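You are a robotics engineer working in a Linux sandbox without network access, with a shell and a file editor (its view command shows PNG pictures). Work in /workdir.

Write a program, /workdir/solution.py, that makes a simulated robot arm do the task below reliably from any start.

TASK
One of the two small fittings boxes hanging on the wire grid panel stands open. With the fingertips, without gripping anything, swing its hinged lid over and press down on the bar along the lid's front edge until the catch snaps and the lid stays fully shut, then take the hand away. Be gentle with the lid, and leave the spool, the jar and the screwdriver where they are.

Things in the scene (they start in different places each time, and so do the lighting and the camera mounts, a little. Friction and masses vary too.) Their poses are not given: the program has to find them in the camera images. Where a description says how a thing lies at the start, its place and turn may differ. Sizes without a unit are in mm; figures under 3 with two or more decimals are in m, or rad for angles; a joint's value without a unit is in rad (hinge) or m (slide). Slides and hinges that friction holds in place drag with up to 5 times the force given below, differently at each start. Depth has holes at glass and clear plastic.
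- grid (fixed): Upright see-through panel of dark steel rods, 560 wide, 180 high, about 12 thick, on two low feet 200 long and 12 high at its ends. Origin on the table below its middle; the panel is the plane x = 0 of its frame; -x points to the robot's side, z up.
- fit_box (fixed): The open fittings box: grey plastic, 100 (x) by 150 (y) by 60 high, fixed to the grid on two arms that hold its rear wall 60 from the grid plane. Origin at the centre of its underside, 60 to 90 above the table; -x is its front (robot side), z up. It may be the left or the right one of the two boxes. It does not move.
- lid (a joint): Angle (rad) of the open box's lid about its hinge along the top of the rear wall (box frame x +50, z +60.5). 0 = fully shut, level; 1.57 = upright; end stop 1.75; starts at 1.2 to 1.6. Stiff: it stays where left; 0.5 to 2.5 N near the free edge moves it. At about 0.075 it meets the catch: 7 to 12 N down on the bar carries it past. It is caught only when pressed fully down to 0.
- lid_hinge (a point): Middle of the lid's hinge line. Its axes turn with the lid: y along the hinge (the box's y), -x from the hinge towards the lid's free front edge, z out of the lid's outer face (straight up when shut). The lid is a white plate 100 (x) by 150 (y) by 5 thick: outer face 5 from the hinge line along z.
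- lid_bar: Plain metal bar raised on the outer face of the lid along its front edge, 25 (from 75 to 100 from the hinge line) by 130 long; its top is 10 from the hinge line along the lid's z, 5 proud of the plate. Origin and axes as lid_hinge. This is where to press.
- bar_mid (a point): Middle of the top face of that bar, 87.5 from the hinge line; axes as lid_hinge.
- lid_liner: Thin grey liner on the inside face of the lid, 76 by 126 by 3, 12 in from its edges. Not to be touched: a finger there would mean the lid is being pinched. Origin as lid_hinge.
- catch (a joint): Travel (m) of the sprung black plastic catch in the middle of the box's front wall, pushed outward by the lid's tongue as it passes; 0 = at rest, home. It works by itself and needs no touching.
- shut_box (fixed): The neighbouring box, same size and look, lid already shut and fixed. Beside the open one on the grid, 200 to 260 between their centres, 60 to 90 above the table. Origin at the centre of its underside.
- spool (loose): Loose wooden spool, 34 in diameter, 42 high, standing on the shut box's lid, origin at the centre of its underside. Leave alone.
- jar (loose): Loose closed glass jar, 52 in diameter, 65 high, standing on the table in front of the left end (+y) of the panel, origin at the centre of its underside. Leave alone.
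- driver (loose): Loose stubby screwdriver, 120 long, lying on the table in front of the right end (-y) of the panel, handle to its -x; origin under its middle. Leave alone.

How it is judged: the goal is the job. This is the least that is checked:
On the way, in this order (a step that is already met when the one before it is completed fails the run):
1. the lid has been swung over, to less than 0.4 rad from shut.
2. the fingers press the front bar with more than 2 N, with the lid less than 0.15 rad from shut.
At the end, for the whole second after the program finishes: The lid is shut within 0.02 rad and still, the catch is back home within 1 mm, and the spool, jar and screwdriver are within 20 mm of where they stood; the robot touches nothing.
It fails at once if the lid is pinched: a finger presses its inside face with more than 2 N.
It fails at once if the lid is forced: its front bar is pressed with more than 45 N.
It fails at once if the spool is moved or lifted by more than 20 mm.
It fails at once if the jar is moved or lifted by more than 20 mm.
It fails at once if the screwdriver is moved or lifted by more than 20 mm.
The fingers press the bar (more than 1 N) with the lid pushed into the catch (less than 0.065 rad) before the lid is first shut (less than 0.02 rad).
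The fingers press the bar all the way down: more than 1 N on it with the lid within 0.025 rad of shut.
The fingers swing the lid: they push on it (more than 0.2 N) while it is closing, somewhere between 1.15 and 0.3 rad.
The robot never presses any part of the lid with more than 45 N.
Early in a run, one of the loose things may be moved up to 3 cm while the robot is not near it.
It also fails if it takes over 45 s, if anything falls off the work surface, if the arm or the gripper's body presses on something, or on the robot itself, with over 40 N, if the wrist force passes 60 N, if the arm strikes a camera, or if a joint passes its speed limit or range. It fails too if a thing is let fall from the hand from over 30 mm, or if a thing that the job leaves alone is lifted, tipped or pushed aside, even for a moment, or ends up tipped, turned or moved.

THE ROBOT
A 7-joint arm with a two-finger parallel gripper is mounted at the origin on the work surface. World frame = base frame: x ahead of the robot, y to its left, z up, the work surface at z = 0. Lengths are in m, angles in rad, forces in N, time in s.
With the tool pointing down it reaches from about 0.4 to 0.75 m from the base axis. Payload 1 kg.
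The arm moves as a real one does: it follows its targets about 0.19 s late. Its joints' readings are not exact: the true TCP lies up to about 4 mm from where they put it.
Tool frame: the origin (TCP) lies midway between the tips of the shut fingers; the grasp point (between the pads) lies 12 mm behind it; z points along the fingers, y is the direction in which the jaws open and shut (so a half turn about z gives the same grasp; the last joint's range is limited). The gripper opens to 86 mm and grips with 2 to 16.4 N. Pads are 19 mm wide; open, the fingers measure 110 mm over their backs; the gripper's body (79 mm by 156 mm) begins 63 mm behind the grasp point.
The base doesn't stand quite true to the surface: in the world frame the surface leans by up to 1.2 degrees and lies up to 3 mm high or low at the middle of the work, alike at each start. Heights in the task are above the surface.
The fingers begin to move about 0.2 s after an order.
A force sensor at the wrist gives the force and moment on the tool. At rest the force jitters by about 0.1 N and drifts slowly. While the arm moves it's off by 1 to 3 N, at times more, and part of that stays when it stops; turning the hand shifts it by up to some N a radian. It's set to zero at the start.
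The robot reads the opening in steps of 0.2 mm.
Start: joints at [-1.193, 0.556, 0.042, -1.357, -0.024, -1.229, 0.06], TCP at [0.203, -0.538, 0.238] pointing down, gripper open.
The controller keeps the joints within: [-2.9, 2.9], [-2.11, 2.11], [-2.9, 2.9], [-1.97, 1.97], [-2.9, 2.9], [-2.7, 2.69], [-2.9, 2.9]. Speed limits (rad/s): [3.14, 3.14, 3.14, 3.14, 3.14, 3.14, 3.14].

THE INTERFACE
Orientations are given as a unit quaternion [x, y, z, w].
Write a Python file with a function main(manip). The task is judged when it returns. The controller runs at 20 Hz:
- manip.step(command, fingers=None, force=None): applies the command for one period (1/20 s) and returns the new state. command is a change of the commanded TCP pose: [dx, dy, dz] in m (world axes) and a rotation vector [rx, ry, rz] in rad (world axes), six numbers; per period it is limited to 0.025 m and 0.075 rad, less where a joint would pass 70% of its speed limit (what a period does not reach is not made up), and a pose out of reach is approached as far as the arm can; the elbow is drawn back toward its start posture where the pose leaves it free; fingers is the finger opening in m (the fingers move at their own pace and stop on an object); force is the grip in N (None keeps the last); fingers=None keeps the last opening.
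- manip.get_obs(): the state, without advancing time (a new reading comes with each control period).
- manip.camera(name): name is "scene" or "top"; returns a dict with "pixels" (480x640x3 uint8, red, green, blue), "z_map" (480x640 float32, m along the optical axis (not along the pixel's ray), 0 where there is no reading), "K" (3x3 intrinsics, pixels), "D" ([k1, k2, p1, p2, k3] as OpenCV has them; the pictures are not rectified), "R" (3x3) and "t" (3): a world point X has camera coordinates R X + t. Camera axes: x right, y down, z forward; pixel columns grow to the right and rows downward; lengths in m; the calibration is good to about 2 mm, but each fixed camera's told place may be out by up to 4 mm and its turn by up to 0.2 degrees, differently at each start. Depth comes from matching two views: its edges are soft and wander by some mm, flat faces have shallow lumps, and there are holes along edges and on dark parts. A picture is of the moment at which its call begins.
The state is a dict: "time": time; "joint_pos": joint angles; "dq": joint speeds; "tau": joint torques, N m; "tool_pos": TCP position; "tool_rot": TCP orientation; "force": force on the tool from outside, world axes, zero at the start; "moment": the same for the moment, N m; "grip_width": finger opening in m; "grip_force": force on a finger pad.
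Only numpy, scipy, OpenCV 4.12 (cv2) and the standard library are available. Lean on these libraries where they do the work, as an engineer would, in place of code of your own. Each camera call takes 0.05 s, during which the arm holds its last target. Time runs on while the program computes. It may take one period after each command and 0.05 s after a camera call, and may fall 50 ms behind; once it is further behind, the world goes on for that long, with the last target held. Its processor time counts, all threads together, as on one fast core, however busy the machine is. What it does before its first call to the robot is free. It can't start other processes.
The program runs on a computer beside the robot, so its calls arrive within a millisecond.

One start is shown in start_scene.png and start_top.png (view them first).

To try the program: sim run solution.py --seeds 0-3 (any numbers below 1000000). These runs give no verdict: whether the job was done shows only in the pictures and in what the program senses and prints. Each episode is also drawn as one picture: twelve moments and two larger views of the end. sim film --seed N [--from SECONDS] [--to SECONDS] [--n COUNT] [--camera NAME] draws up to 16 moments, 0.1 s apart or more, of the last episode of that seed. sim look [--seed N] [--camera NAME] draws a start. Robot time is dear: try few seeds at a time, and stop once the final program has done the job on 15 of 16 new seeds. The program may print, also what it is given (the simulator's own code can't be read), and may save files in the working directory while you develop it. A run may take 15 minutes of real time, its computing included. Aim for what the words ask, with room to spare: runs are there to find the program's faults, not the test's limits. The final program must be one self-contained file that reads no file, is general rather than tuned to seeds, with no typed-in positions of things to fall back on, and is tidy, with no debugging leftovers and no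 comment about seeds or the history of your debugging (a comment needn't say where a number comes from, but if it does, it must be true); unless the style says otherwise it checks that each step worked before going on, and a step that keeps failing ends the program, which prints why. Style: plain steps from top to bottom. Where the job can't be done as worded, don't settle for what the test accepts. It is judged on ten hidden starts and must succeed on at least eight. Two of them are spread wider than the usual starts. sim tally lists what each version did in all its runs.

View /workdir/start_scene.png

View /workdir/start_top.png

```bash
cd /workdir; ls -la; sim --help; nproc; python3 -c "import matplotlib; print(matplotlib.__version__)"
```

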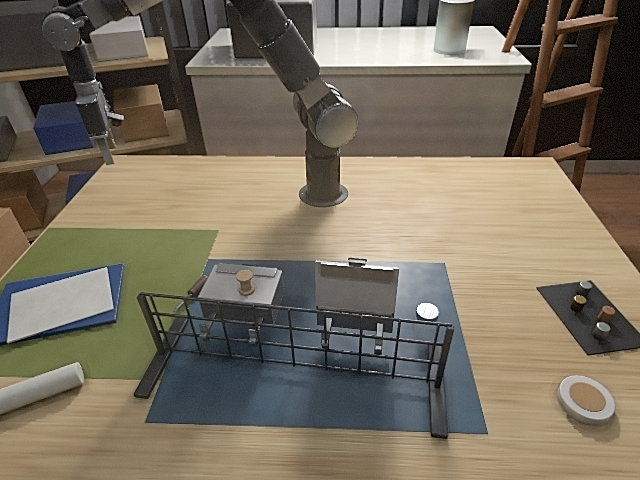

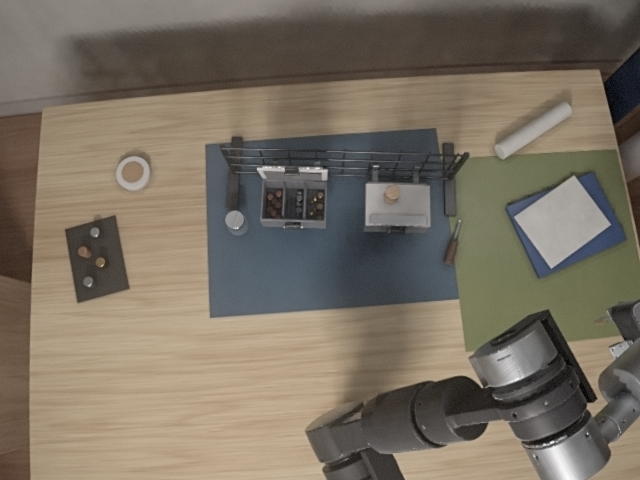

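```text
total 836
drwxr-xr-x  3 agent agent   4096 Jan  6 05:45 .
drwxr-xr-x 23 root  root    4096 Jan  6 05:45 ..
drwxr-xr-x  2 agent agent   4096 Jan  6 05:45 pics
-rw-r--r--  1 agent agent 461062 Jan  1  1970 start_scene.png
-rw-r--r--  1 agent agent 380013 Jan  1  1970 start_top.png
usage: sim [-h] {run,look,film,tally} ...

positional arguments:
  {run,look,film,tally}

options:
  -h, --help            show this help message and exit
4
Traceback (most recent call last):
  File "<string>", line 1, in <module>
    import matplotlib; print(matplotlib.__version__)
    ^^^^^^^^^^^^^^^^^
ModuleNotFoundError: No module named 'matplotlib'
```

```bash
cd /workdir; sim run --help; sim look --help; sim film --help; sim tally; ls pics
mkdir -p data; cat > grab.py <<'E'
import numpy as np, pickle, glob
def main(manip):
    d={n:[manip.camera(n) for _ in range(3)] for n in ("scene","top")}
    d['obs']=manip.get_obs()
    tag="%08x"%(abs(hash(d['top'][0]['t'].tobytes() if hasattr(d['top'][0]['t'],'tobytes') else str(d['top'][0]['t'])))%2**32)
    pickle.dump(d,open(f"/workdir/data/{tag}.pkl","wb"))
    print(tag)
    for n in ("scene","top"):
        c=d[n][0]; print(c['K'],c['D'],-np.array(c['R']).T@c['t'])
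    print(d['obs'])
E
sim run grab.py --seeds 0-5
```

```text
usage: sim run [-h] [--seeds SEEDS] [--film] program

positional arguments:
  program

options:
  -h, --help     show this help message and exit
  --seeds SEEDS
  --film
usage: sim look [-h] [--seed SEED] [--camera CAMERA]

options:
  -h, --help       show this help message and exit
  --seed SEED
  --camera CAMERA
usage: sim film [-h] [--seed SEED] [--from START] [--to STOP] [--n N]
                [--camera CAMERA]

options:
  -h, --help       show this help message and exit
  --seed SEED
  --from START
  --to STOP
  --n N
  --camera CAMERA
no runs yet
seed 0: ran (1.6 s)
  peaks (forces smoothed over 0.04 s; joint_speed as a share of its limit): {'wrist_N': 0.18, 'joint_speed': 0.0}
  printed:
    e1587d4c
    [[445.43124891   0.         324.4676962 ]
     [  0.         445.43124891 240.37644112]
     [  0.           0.           1.        ]] [0.02397097 0.         0.         0.         0.        ] [1.2217179  0.05816714 0.78668092]
    [[514.13724384   0.         320.29577621]
     [  0.         514.13724384 233.20848929]
     [  0.           0.           1.        ]] [-0.11719452  0.          0.          0.          0.        ] [0.24390327 0.03813719 1.26875092]
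    {'time': 0.3, 'joint_pos': array([-1.19353164,  0.55581362,  0.04352016, -1.36548427, -0.02162815,
           -1.22929833,  0.06029685]), 'dq': array([ 0.0037664 , -0.00020357,  0.00238331,  0.00076774,  0.0019448 ,
            0.00057114,  0.00050853]), 'tau': array([ 2.11704800e-01, -3.99790920e+01, -1.65401996e+00,  9.00694957e+00,
           -6.08479233e-01, -9.60009742e-02, -3.75169792e-05]), 'tool_pos': array([ 0.20271507, -0.53423058,  0.23549156]), 'tool_rot': array([ 0.82265765, -0.5685197 , -0.00294492, -0.00332652]), 'force': array([-0.23420868, -0.19670505, -0.0445129 ]), 'moment': array([-0.00314695, -0.00182495,  0.0074973 ]), 'grip_force': 0.0, 'grip_width': 0.08557}
seed 1: ran (1.6 s)
  peaks (forces smoothed over 0.04 s; joint_speed as a share of its limit): {'wrist_N': 0.18, 'joint_speed': 0.0}
  printed:
    39970def
    [[445.43124891   0.         324.4676962 ]
     [  0.         445.43124891 240.37644112]
     [  0.           0.           1.        ]] [0.02397097 0.         0.         0.         0.        ] [1.22375635 0.03391881 0.75175741]
    [[514.13724384   0.         320.29577621]
     [  0.         514.13724384 233.20848929]
     [  0.           0.           1.        ]] [-0.11719452  0.          0.          0.          0.        ] [0.22818153 0.04763201 1.29218745]
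    {'time': 0.3, 'joint_pos': array([-1.19353483,  0.55581456,  0.04352049, -1.36548583, -0.02162776,
           -1.22929565,  0.0602977 ]), 'dq': array([4.78715994e-03, 4.41394166e-05, 2.94059191e-03, 7.29097680e-04,
           2.38832328e-03, 8.73744184e-04, 5.24085928e-06]), 'tau': array([ 2.02411683e-01, -3.99834520e+01, -1.65716553e+00,  9.00181412e+00,
           -6.10679672e-01, -9.51191196e-02,  6.54835662e-03]), 'tool_pos': array([ 0.20271371, -0.53423124,  0.23549047]), 'tool_rot': array([ 0.82265656, -0.56852129, -0.00294468, -0.00332673]), 'force': array([-0.03308402,  0.13449249, -0.03334066]), 'moment': array([ 0.00145381, -0.01614766, -0.00645353]), 'grip_force': 0.0, 'grip_width': 0.08557}
seed 2: ran (1.6 s)
  peaks (forces smoothed over 0.04 s; joint_speed as a share of its limit): {'wrist_N': 0.18, 'joint_speed': 0.0}
  printed:
    80324004
    [[445.43124891   0.         324.4676962 ]
     [  0.         445.43124891 240.37644112]
     [  0.           0.           1.        ]] [0.02397097 0.         0.         0.         0.        ] [1.2409553  0.06410195 0.77334819]
    [[514.13724384   0.         320.29577621]
     [  0.         514.13724384 233.20848929]
     [  0.           0.           1.        ]] [-0.11719452  0.          0.          0.          0.        ] [0.23773435 0.06506217 1.29675364]
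    {'time': 0.3, 'joint_pos': array([-1.19353912,  0.55581218,  0.04351987, -1.3654849 , -0.02162722,
           -1.22929826,  0.06029687]), 'dq': array([ 0.00432376, -0.00030658,  0.00210953,  0.00063039,  0.00164991,
            0.00089174, -0.00029009]), 'tau': array([ 2.07030977e-01, -3.99843956e+01, -1.65467834e+00,  8.99911427e+00,
           -6.15530864e-01, -9.74724576e-02,  4.62989247e-04]), 'tool_pos': array([ 0.2027111 , -0.53423184,  0.23549215]), 'tool_rot': array([ 0.82265537, -0.56852301, -0.00294436, -0.00332659]), 'force': array([ 0.09112898, -0.24795301, -0.18464419]), 'moment': array([ 0.00783034, -0.0020989 ,  0.00202795]), 'grip_force': 0.0, 'grip_width': 0.08557}
seed 3: ran (1.6 s)
  peaks (forces smoothed over 0.04 s; joint_speed as a share of its limit): {'wrist_N': 0.18, 'joint_speed': 0.0}
  printed:
    11455568
    [[445.43124891   0.         324.4676962 ]
     [  0.         445.43124891 240.37644112]
     [  0.           0.           1.        ]] [0.02397097 0.         0.         0.         0.        ] [1.24014453 0.04682214 0.77540343]
    [[514.13724384   0.         320.29577621]
     [  0.         514.13724384 233.20848929]
     [  0.           0.           1.        ]] [-0.11719452  0.          0.          0.          0.        ] [0.25204015 0.04893905 1.29573883]
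    {'time': 0.3, 'joint_pos': array([-1.19353383,  0.55581187,  0.04351897, -1.36548364, -0.02162702,
           -1.22930036,  0.06029663]), 'dq': array([3.97784090e-03, 1.10481058e-04, 3.36491702e-03, 4.54730896e-05,
           2.30085818e-03, 4.13383327e-04, 8.43380073e-04]), 'tau': array([ 2.04875884e-01, -3.99820115e+01, -1.65020095e+00,  9.00542500e+00,
           -6.12562650e-01, -9.35343097e-02,  4.27939060e-03]), 'tool_pos': array([ 0.20271348, -0.53423075,  0.23549279]), 'tool_rot': array([ 0.8226567 , -0.56852108, -0.00294469, -0.0033266 ]), 'force': array([-0.17941692,  0.17199965, -0.23436923]), 'moment': array([ 8.45331559e-03, -4.43664737e-05, -7.79584543e-03]), 'grip_force': 0.0, 'grip_width': 0.08557}
seed 4: ran (1.6 s)
  peaks (forces smoothed over 0.04 s; joint_speed as a share of its limit): {'wrist_N': 0.18, 'joint_speed': 0.0}
  printed:
    5494d1f3
    [[445.43124891   0.         324.4676962 ]
     [  0.         445.43124891 240.37644112]
     [  0.           0.           1.        ]] [0.02397097 0.         0.         0.         0.        ] [1.23701322 0.07241978 0.77380016]
    [[514.13724384   0.         320.29577621]
     [  0.         514.13724384 233.20848929]
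     [  0.           0.           1.        ]] [-0.11719452  0.          0.          0.          0.        ] [0.23033603 0.03559471 1.29411126]
    {'time': 0.3, 'joint_pos': array([-1.19353459,  0.55581198,  0.04351988, -1.36548383, -0.02162803,
           -1.22929808,  0.06029575]), 'dq': array([ 4.13486790e-03,  2.29887557e-05,  2.45467725e-03,  1.34559024e-03,
            2.17159231e-03, -1.75856681e-04,  1.20597981e-04]), 'tau': array([ 2.03779239e-01, -3.99789730e+01, -1.65743146e+00,  9.00491492e+00,
           -6.12224785e-01, -9.20244983e-02, -6.15075908e-04]), 'tool_pos': array([ 0.20271353, -0.53423151,  0.23549265]), 'tool_rot': array([ 0.82265705, -0.56852058, -0.00294394, -0.00332588]), 'force': array([ 0.44791435, -0.3110917 ,  0.15257623]), 'moment': array([ 0.00476228, -0.00636163, -0.00127371]), 'grip_force': 0.0, 'grip_width': 0.08557}
seed 5: ran (1.6 s)
  peaks (forces smoothed over 0.04 s; joint_speed as a share of its limit): {'wrist_N': 0.18, 'joint_speed': 0.0}
  printed:
    ba44bd32
    [[445.43124891   0.         324.4676962 ]
     [  0.         445.43124891 240.37644112]
     [  0.           0.           1.        ]] [0.02397097 0.         0.         0.         0.        ] [1.22710253 0.04398176 0.77484609]
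    [[514.13724384   0.         320.29577621]
     [  0.         514.13724384 233.20848929]
     [  0.           0.           1.        ]] [-0.11719452  0.          0.          0.          0.        ] [0.23882724 0.05953094 1.28214168]
    {'time': 0.3, 'joint_pos': array([-1.19353361,  0.55581231,  0.0435178 , -1.36548223, -0.02162609,
           -1.22929831,  0.06029595]), 'dq': array([4.52342909e-03, 2.85932544e-04, 3.12117658e-03, 4.30337488e-04,
           8.54553835e-04, 4.59754938e-04, 2.25710297e-05]), 'tau': array([ 2.04686804e-01, -3.99814559e+01, -1.64907624e+00,  8.99964212e+00,
           -6.08122439e-01, -8.88960333e-02, -4.16601549e-03]), 'tool_pos': array([ 0.20271373, -0.53423183,  0.23549302]), 'tool_rot': array([ 0.82265657, -0.56852128, -0.00294333, -0.00332594]), 'force': array([ 0.10216954, -0.11175387,  0.00747738]), 'moment': array([ 8.05774498e-03, -1.10865182e-02, -7.66075022e-05]), 'grip_force': 0.0, 'grip_width': 0.08557}
6 run
```

```bash
cd /workdir; ls data pics; i=0; for t in e1587d4c 39970def 80324004 11455568 5494d1f3 ba44bd32; do mv data/$t.pkl data/s$i.pkl; i=$((i+1)); done
cat > viz.py <<'E'
import numpy as np, cv2, pickle
def cloud(c):
    v,u=np.nonzero(c['z_map']>0)
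    n=cv2.undistortPoints(np.c_[u,v].astype(np.float32)[:,None],np.array(c['K']),np.array(c['D']))[:,0]
    P=np.c_[n,np.ones(len(n))]*c['z_map'][v,u][:,None]
    return (P-c['t'])@c['R'],c['pixels'][v,u]
if __name__=="__main__":
  rows=[]
  for s in range(6):
    d=pickle.load(open(f'data/s{s}.pkl','rb')); row=[]
    for n in('scene','top'):
        c=d[n][0]
        p=cv2.projectPoints(np.array([[.6,0,.1]]),cv2.Rodrigues(c['R'])[0],c['t'],c['K'],c['D'])[0].ravel().astype(int)
        w=180 if n=='scene' else 140
        sl=np.s_[p[1]-w//2:p[1]+w//2,p[0]-w:p[0]+w]
        H=np.zeros((480,640));H[c['z_map']>0]=cloud(c)[0][:,2]
        im=cv2.applyColorMap(np.clip(H/.28*255,0,255).astype(np.uint8),cv2.COLORMAP_TURBO);im[c['z_map']==0]=0
        row+=[cv2.resize(c['pixels'][sl][...,::-1],(480,240)),cv2.resize(im[sl],(480,240),interpolation=0)]
    rows.append(np.hstack(row))
  cv2.imwrite('v.png',np.vstack(rows))
E
python3 viz.py
```

View /workdir/v.png

```text
data:
11455568.pkl
39970def.pkl
5494d1f3.pkl
80324004.pkl
ba44bd32.pkl
e1587d4c.pkl

pics:
```

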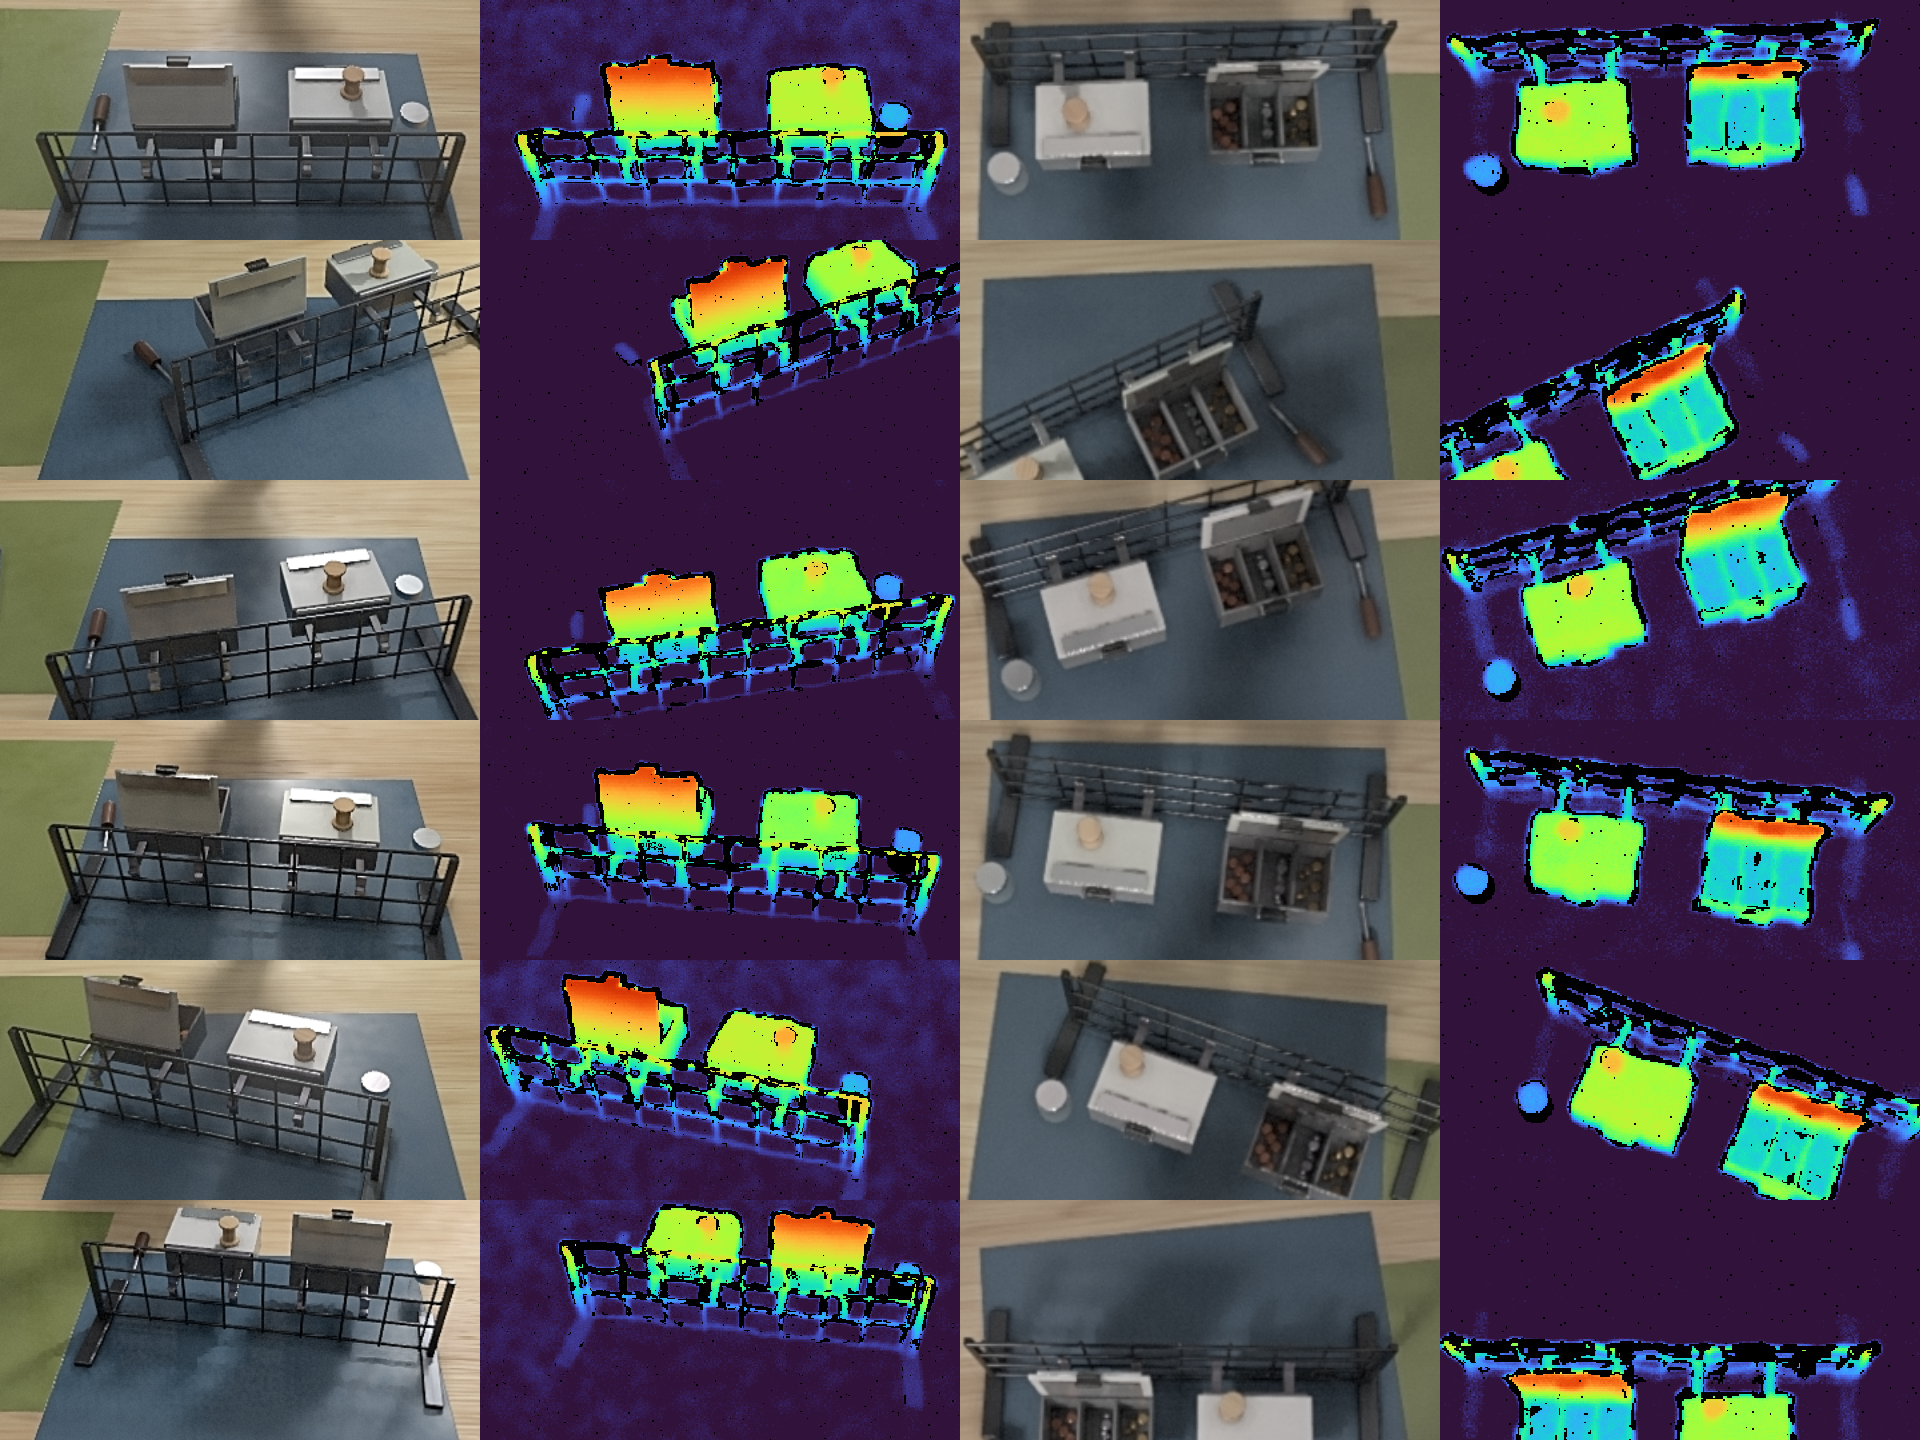

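```bash
cd /workdir; cat > viz2.py <<'E'
from viz import *
rows=[]
for s in range(6):
    d=pickle.load(open(f'data/s{s}.pkl','rb'))
    P,_=cloud(d['scene'][0]);Q,_=cloud(d['top'][0])
    print('frame noise',[np.median(np.abs(d[n][0]['z_map']-d[n][1]['z_map'])) for n in('scene','top')])
    for X in (P,Q):
        m=(X[:,0]>.3)&(X[:,0]<.8)&(abs(X[:,1])<.4)&(abs(X[:,2])<.02);T=X[m]
        for _ in range(3):
            A=np.c_[T[:,0]-.55,T[:,1],np.ones(len(T))];w=np.linalg.lstsq(A,T[:,2],rcond=None)[0];r=A@w-T[:,2];T=T[abs(r)<2.5*r.std()]
        print(' table',w.round(4),r.std().round(4))
    m=(P[:,0]>.3)&(P[:,0]<.9)&(abs(P[:,1])<.42)&(P[:,2]>.195)&(P[:,2]<.27)
    c=np.median(P[m],0)
    L=P[(np.linalg.norm(P[:,:2]-c[:2],axis=1)<.08)&(P[:,2]>.19)&(P[:,2]<.27)]
    n=np.linalg.svd(L-L.mean(0),full_matrices=False)[2][2];n*=np.sign(n[0]);yaw=np.arctan2(n[1],n[0]);print(s,c,yaw,np.arccos(n[2]))
    R=cv2.Rodrigues(np.array([0,0,yaw]))[0]
    a=np.zeros((480,480,3),np.uint8);b=a.copy();e=a.copy()
    for im in(a,b,e): im[::20]=40;im[:,::20]=40
    for X,col in((Q,(0,255,0)),(P,(80,80,255))):
        X=(X-[c[0],c[1],0])@R
        def dr(im,u,v):
            u=(u*2000).astype(int);v=(v*2000).astype(int);k=(u>=0)&(u<480)&(v>=0)&(v<480);im[v[k],u[k]]=col
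        Y=X[(abs(X[:,1])<.065)&(abs(X[:,1])>.025)];dr(a,Y[:,0]+.14,.28-Y[:,2])
        Y=X[(X[:,2]>.11)&(X[:,2]<.28)];dr(b,Y[:,0]+.14,.12-Y[:,1])
        Y=X[(abs(X[:,0])<.035)];dr(e,Y[:,1]+.12,.28-Y[:,2])
    rows.append(np.vstack([a,b,e]))
cv2.imwrite('v.png',np.hstack(rows[:4]))
E
python3 viz2.py
```

View /workdir/v.png

```text
frame noise [np.float32(0.0027840137), np.float32(0.0030579567)]
 table [-0.012   0.0033  0.0032] 0.0027
 table [-0.0031  0.0011 -0.0056] 0.0035
0 [ 0.63180603 -0.08176537  0.21956123] 0.004859172788810695 1.4250966777404743
frame noise [np.float32(0.0027446747), np.float32(0.0031864643)]
 table [-0.0095  0.001  -0.0055] 0.0022
 table [-0.0092  0.0033 -0.0065] 0.0033
1 [0.55604758 0.02429277 0.22045828] 0.40600871383767173 1.5550359233426165
frame noise [np.float32(0.0028347075), np.float32(0.0031871796)]
 table [-0.0087  0.0041 -0.0067] 0.0028
 table [-0.0044  0.0005  0.0006] 0.0033
2 [ 0.68234739 -0.07542344  0.20948946] 0.1987916430916076 1.5014104516574103
frame noise [np.float32(0.0028204918), np.float32(0.003142476)]
 table [-0.0069 -0.0021 -0.005 ] 0.0027
 table [-0.007  -0.0036 -0.0011] 0.0033
3 [ 0.59414685 -0.10136638  0.21467595] -0.0964894910410983 1.4770906153179837
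frame noise [np.float32(0.00289616), np.float32(0.0032366514)]
 table [-0.0134 -0.0015  0.0032] 0.0024
 table [-0.0084  0.0015 -0.0064] 0.0035
4 [ 0.55047436 -0.1576367   0.22351991] -0.27038816622990425 1.4311686129795824
frame noise [np.float32(0.0027457178), np.float32(0.0031445026)]
 table [-0.012  -0.0024  0.0021] 0.0022
 table [-0.0097  0.0002 -0.0052] 0.0033
5 [0.51155941 0.15042496 0.21643342] -0.1262583766922832 1.6671768467198627
```

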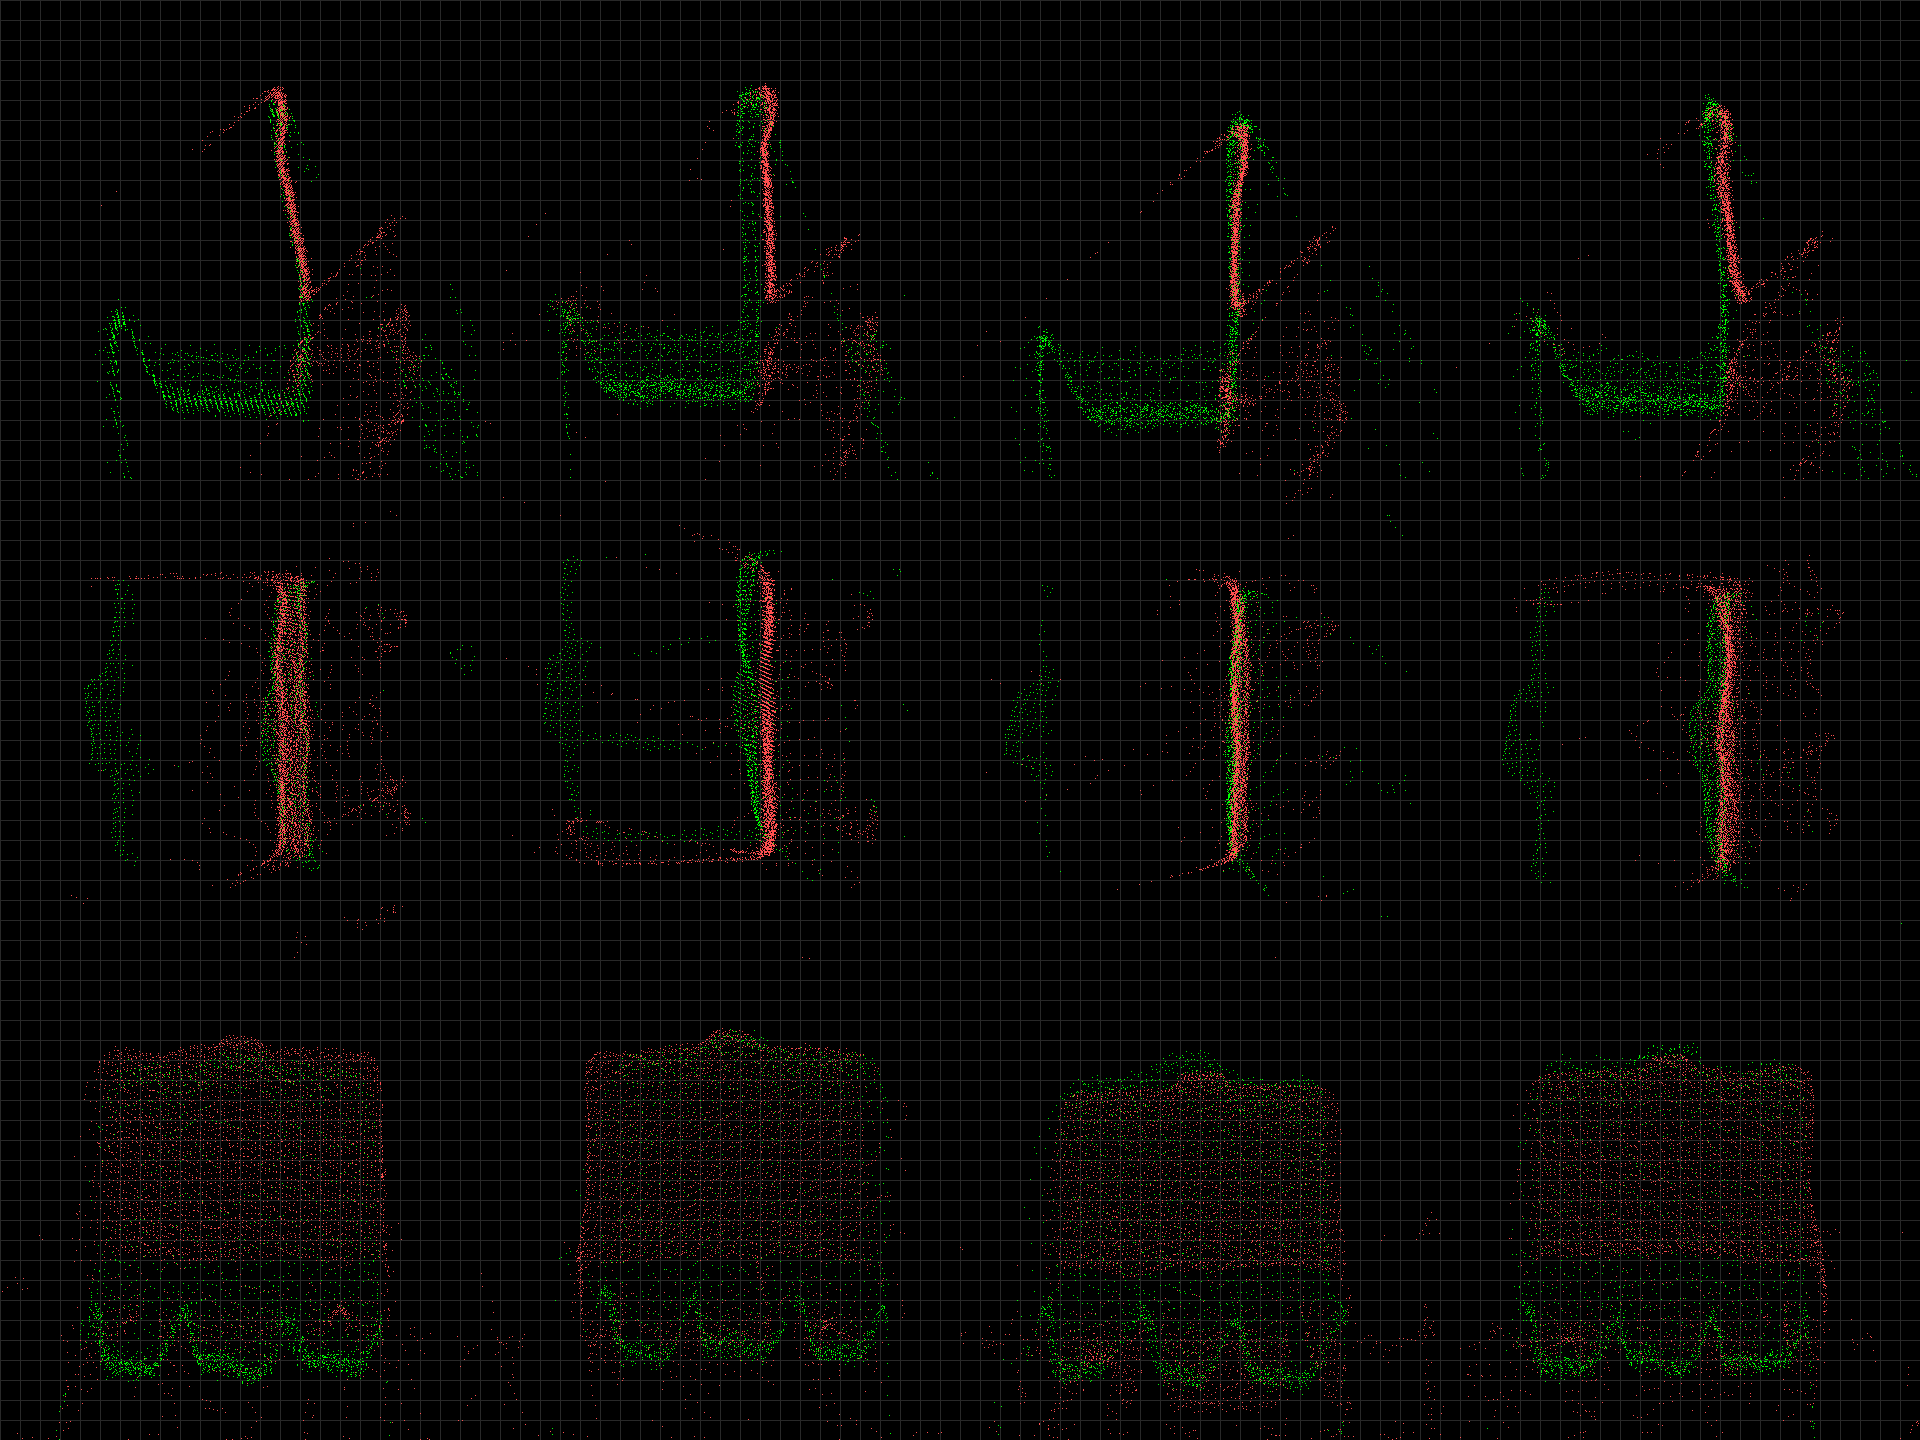

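```bash
cd /workdir; cat > perc.py <<'E'
"""Swing the lid of the open fittings box over and press it into its catch."""
import cv2
import numpy as np
from scipy import ndimage
from scipy.optimize import least_squares
from scipy.spatial.transform import Rotation

# The lid, measured from its hinge line (m).
LID_LENGTH = 0.100
LID_WIDTH = 0.150
PLATE_TOP = 0.005
BAR_TOP = 0.010
BAR_START = 0.075
BAR_MID = 0.0875


class StepFailed(Exception):
    """A step did not work; the message says why."""


class Box:
    """Frame at the middle of the hinge: -x to the box's front, y along the hinge, z up."""

    def __init__(self, hinge, yaw):
        self.hinge = np.array(hinge)
        self.yaw = yaw
        self.rot = Rotation.from_euler("z", yaw)

    def to_lid(self, points, angle):
        """World points in the frame of the lid standing at `angle`."""
        return (points - self.hinge) @ (self.rot * Rotation.from_euler("y", angle)).as_matrix()

    def from_lid(self, point, angle):
        """World position of a point of the lid standing at `angle`."""
        return self.hinge + (self.rot * Rotation.from_euler("y", angle)).apply(point)


# ---------------------------------------------------------------- seeing

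def fit_heights(points):
    """Robust (a, b, c) of the plane z = a x + b y + c."""
    design = np.c_[points[:, :2], np.ones(len(points))]
    return least_squares(lambda p: design @ p - points[:, 2], [0, 0, np.median(points[:, 2])],
                         jac=lambda p: design.copy(), loss="cauchy", f_scale=0.002).x


def in_work_area(points):
    return (points[..., 0] > 0.25) & (np.hypot(points[..., 0], points[..., 1]) < 0.9)


def scan(manip, name, frames=4):
    """World point of every pixel (NaN without a reading), averaged over a few frames."""
    shots = [manip.camera(name) for _ in range(frames)]
    K, D, R, t = (np.asarray(shots[0][key], float) for key in "KDRt")
    depths = np.array([shot["z_map"] for shot in shots])
    readings = (depths > 0).sum(0)
    depth = np.where(2 * readings >= frames, depths.sum(0) / np.maximum(readings, 1), np.nan)
    rays, _ = cv2.initInverseRectificationMap(K, D, None, np.eye(3), depth.shape[::-1], cv2.CV_32FC2)
    offsets = np.dstack([rays * depth[..., None], depth]) @ R
    eye = -R.T @ t
    # The table, at z = 0, shows by how much the depth reads long or short.
    sample = eye + offsets[::5, ::5]
    table = sample[in_work_area(sample) & (np.abs(sample[..., 2]) < 0.025)]
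    if len(table) < 100:
        raise StepFailed(f"the {name} camera does not see the table")
    return eye + offsets * eye[2] / (eye[2] - np.median(table[:, 2]))


def find_lid_top(cloud, hand):
    """Points of the open lid's upper part: the lid-wide strip that stands above the grid."""
    high = in_work_area(cloud) & (cloud[..., 2] > 0.19) & (cloud[..., 2] < 0.28)
    high &= np.linalg.norm(cloud[..., :2] - hand[:2], axis=-1) > 0.12
    labels, count = ndimage.label(ndimage.binary_opening(high, np.ones((3, 3))))
    strips = []
    for label in range(1, count + 1):
        points = cloud[labels == label]
        width = max(cv2.minAreaRect(points[:, :2].astype(np.float32))[1])
        if abs(width - LID_WIDTH) < 0.04:
            strips.append(points)
    if not strips:
        raise StepFailed("no open lid is in sight")
    return max(strips, key=len)


def fit_lid(cloud, strip):
    """Box frame and lid angle from the lid's outer face and its edges."""
    centre = np.median(strip, axis=0)
    along = cv2.fitLine(strip[:, :2].astype(np.float32), cv2.DIST_L1, 0, 1e-4, 1e-3).ravel()
    box, angle = Box(centre, np.arctan(-along[0] / along[1])), 1.4
    top = -np.percentile(box.to_lid(strip, angle)[:, 0], 10)
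    box.hinge = box.from_lid([LID_LENGTH - top, 0, -BAR_TOP], angle)
    points = cloud[np.linalg.norm(cloud - centre, axis=-1) < 0.15]

    for band in (0.025, 0.012, 0.008, 0.008):
        # The plate's plane gives the turn of the box and the angle of the lid.
        x, y, z = box.to_lid(points, angle).T
        plate = (x < -0.012) & (x > 0.008 - BAR_START) & (np.abs(y) < 0.06) & (np.abs(z - PLATE_TOP) < band)
        if plate.sum() < 200:
            raise StepFailed("too little of the open lid's face is in sight")
        a, b, c = fit_heights(np.c_[x, y, z][plate])
        normal = box.from_lid([-a, -b, 1], angle) - box.hinge
        box = Box(box.from_lid([0, 0, c - PLATE_TOP], angle), np.arctan2(normal[1], normal[0]))
        angle = np.arccos(normal[2] / np.linalg.norm(normal))

        # Its side edges and its free edge, beside the tongue, place the hinge in that plane.
        x, y, z = box.to_lid(points, angle).T
        face = (x < -0.03) & (np.abs(y) < 0.095) & (np.abs(z - PLATE_TOP) < 0.012)
        free_edge = np.percentile(x[face & (np.abs(y) > 0.025) & (np.abs(y) < 0.06)], 1)
        middle = np.percentile(y[face], [2, 98]).mean()
        box.hinge = box.from_lid([free_edge + LID_LENGTH, middle, 0], angle)
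    return box, angle
E
cat > t1.py <<'E'
from perc import *
import pickle,time,sys,glob
class M:
    def __init__(s,d): s.d=d;s.i=0
    def camera(s,n): s.i+=1; return s.d[n][s.i%len(s.d[n])]
if __name__=="__main__":
  rows=[]
  for s in range(6):
    d=pickle.load(open(f'data/s{s}.pkl','rb'));m=M(d);t=time.process_time()
    C=scan(m,'scene',3);T=scan(m,'top',3)
    box,a=fit_lid(C,find_lid_top(C,d['obs']['tool_pos']))
    P=T[np.linalg.norm(T-box.hinge,axis=-1)<.16]
    x,y,z=box.to_lid(P,0).T; k=(abs(y)>.028)&(abs(y)<.06)&(abs(x+.1)<.025)&(abs(z)<.025)
    k2=(x<-.03)&(x>-.09)&(abs(y)<.1)&(z>-.055)&(z<.01)
    X,Y,Z=box.to_lid(P,a).T; k3=(abs(Y)>.028)&(abs(Y)<.06)&(X<-.08)&(abs(Z)<.03)
    print(s,box.hinge.round(4),round(box.yaw,3),round(a,3),'t',round(time.process_time()-t,2),'rim',np.median(x[k]).round(4),k.sum(),'y',np.percentile(y[k2],[2,98]).round(4),'edge',np.median(Z[k3]).round(4))
    row=[]
    for n in('scene','top'):
        c=d[n][0];pr=lambda X:cv2.projectPoints(np.array(X),cv2.Rodrigues(c['R'])[0],c['t'],c['K'],c['D'])[0][:,0]
        p=pr([box.from_lid([-.03,0,.03],0)])[0].astype(int)-60
        im=cv2.resize(c['pixels'][p[1]:p[1]+120,p[0]:p[0]+120,::-1],None,fx=4,fy=4,interpolation=cv2.INTER_CUBIC)
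        for an,zz in((a,.005),(0,0)):
            q=pr(box.from_lid([[0,-.075,zz],[0,.075,zz],[-.1,.075,zz],[-.1,-.075,zz]],an))
            cv2.polylines(im,[((q-p+.5)*4).astype(np.int32)],True,(0,255,0))
        row.append(im)
    rows.append(np.hstack(row))
  cv2.imwrite('v.png',np.vstack([np.hstack(rows[i:i+2]) for i in(0,2,4)]))
E
python3 t1.py
```

View /workdir/v.png

```text
0 [ 0.6394 -0.0816  0.1331] 0.012 1.363 t 0.35 rim -0.0904 147 y [-0.0731  0.0693] edge 0.0097
1 [0.5622 0.028  0.1399] 0.414 1.495 t 0.25 rim -0.1024 121 y [-0.0605  0.0812] edge -0.005
2 [ 0.6804 -0.0754  0.1202] 0.194 1.574 t 0.24 rim -0.0948 122 y [-0.0775  0.069 ] edge 0.0026
3 [ 0.6019 -0.1033  0.1296] -0.097 1.468 t 0.25 rim -0.0982 116 y [-0.0786  0.063 ] edge -0.0033
4 [ 0.5541 -0.164   0.1411] -0.272 1.42 t 0.2 rim -0.096 93 y [-0.072   0.0716] edge 0.0018
5 [0.5058 0.1503 0.1279] -0.119 1.549 t 0.23 rim -0.1001 75 y [-0.0691  0.0748] edge -0.0022
```

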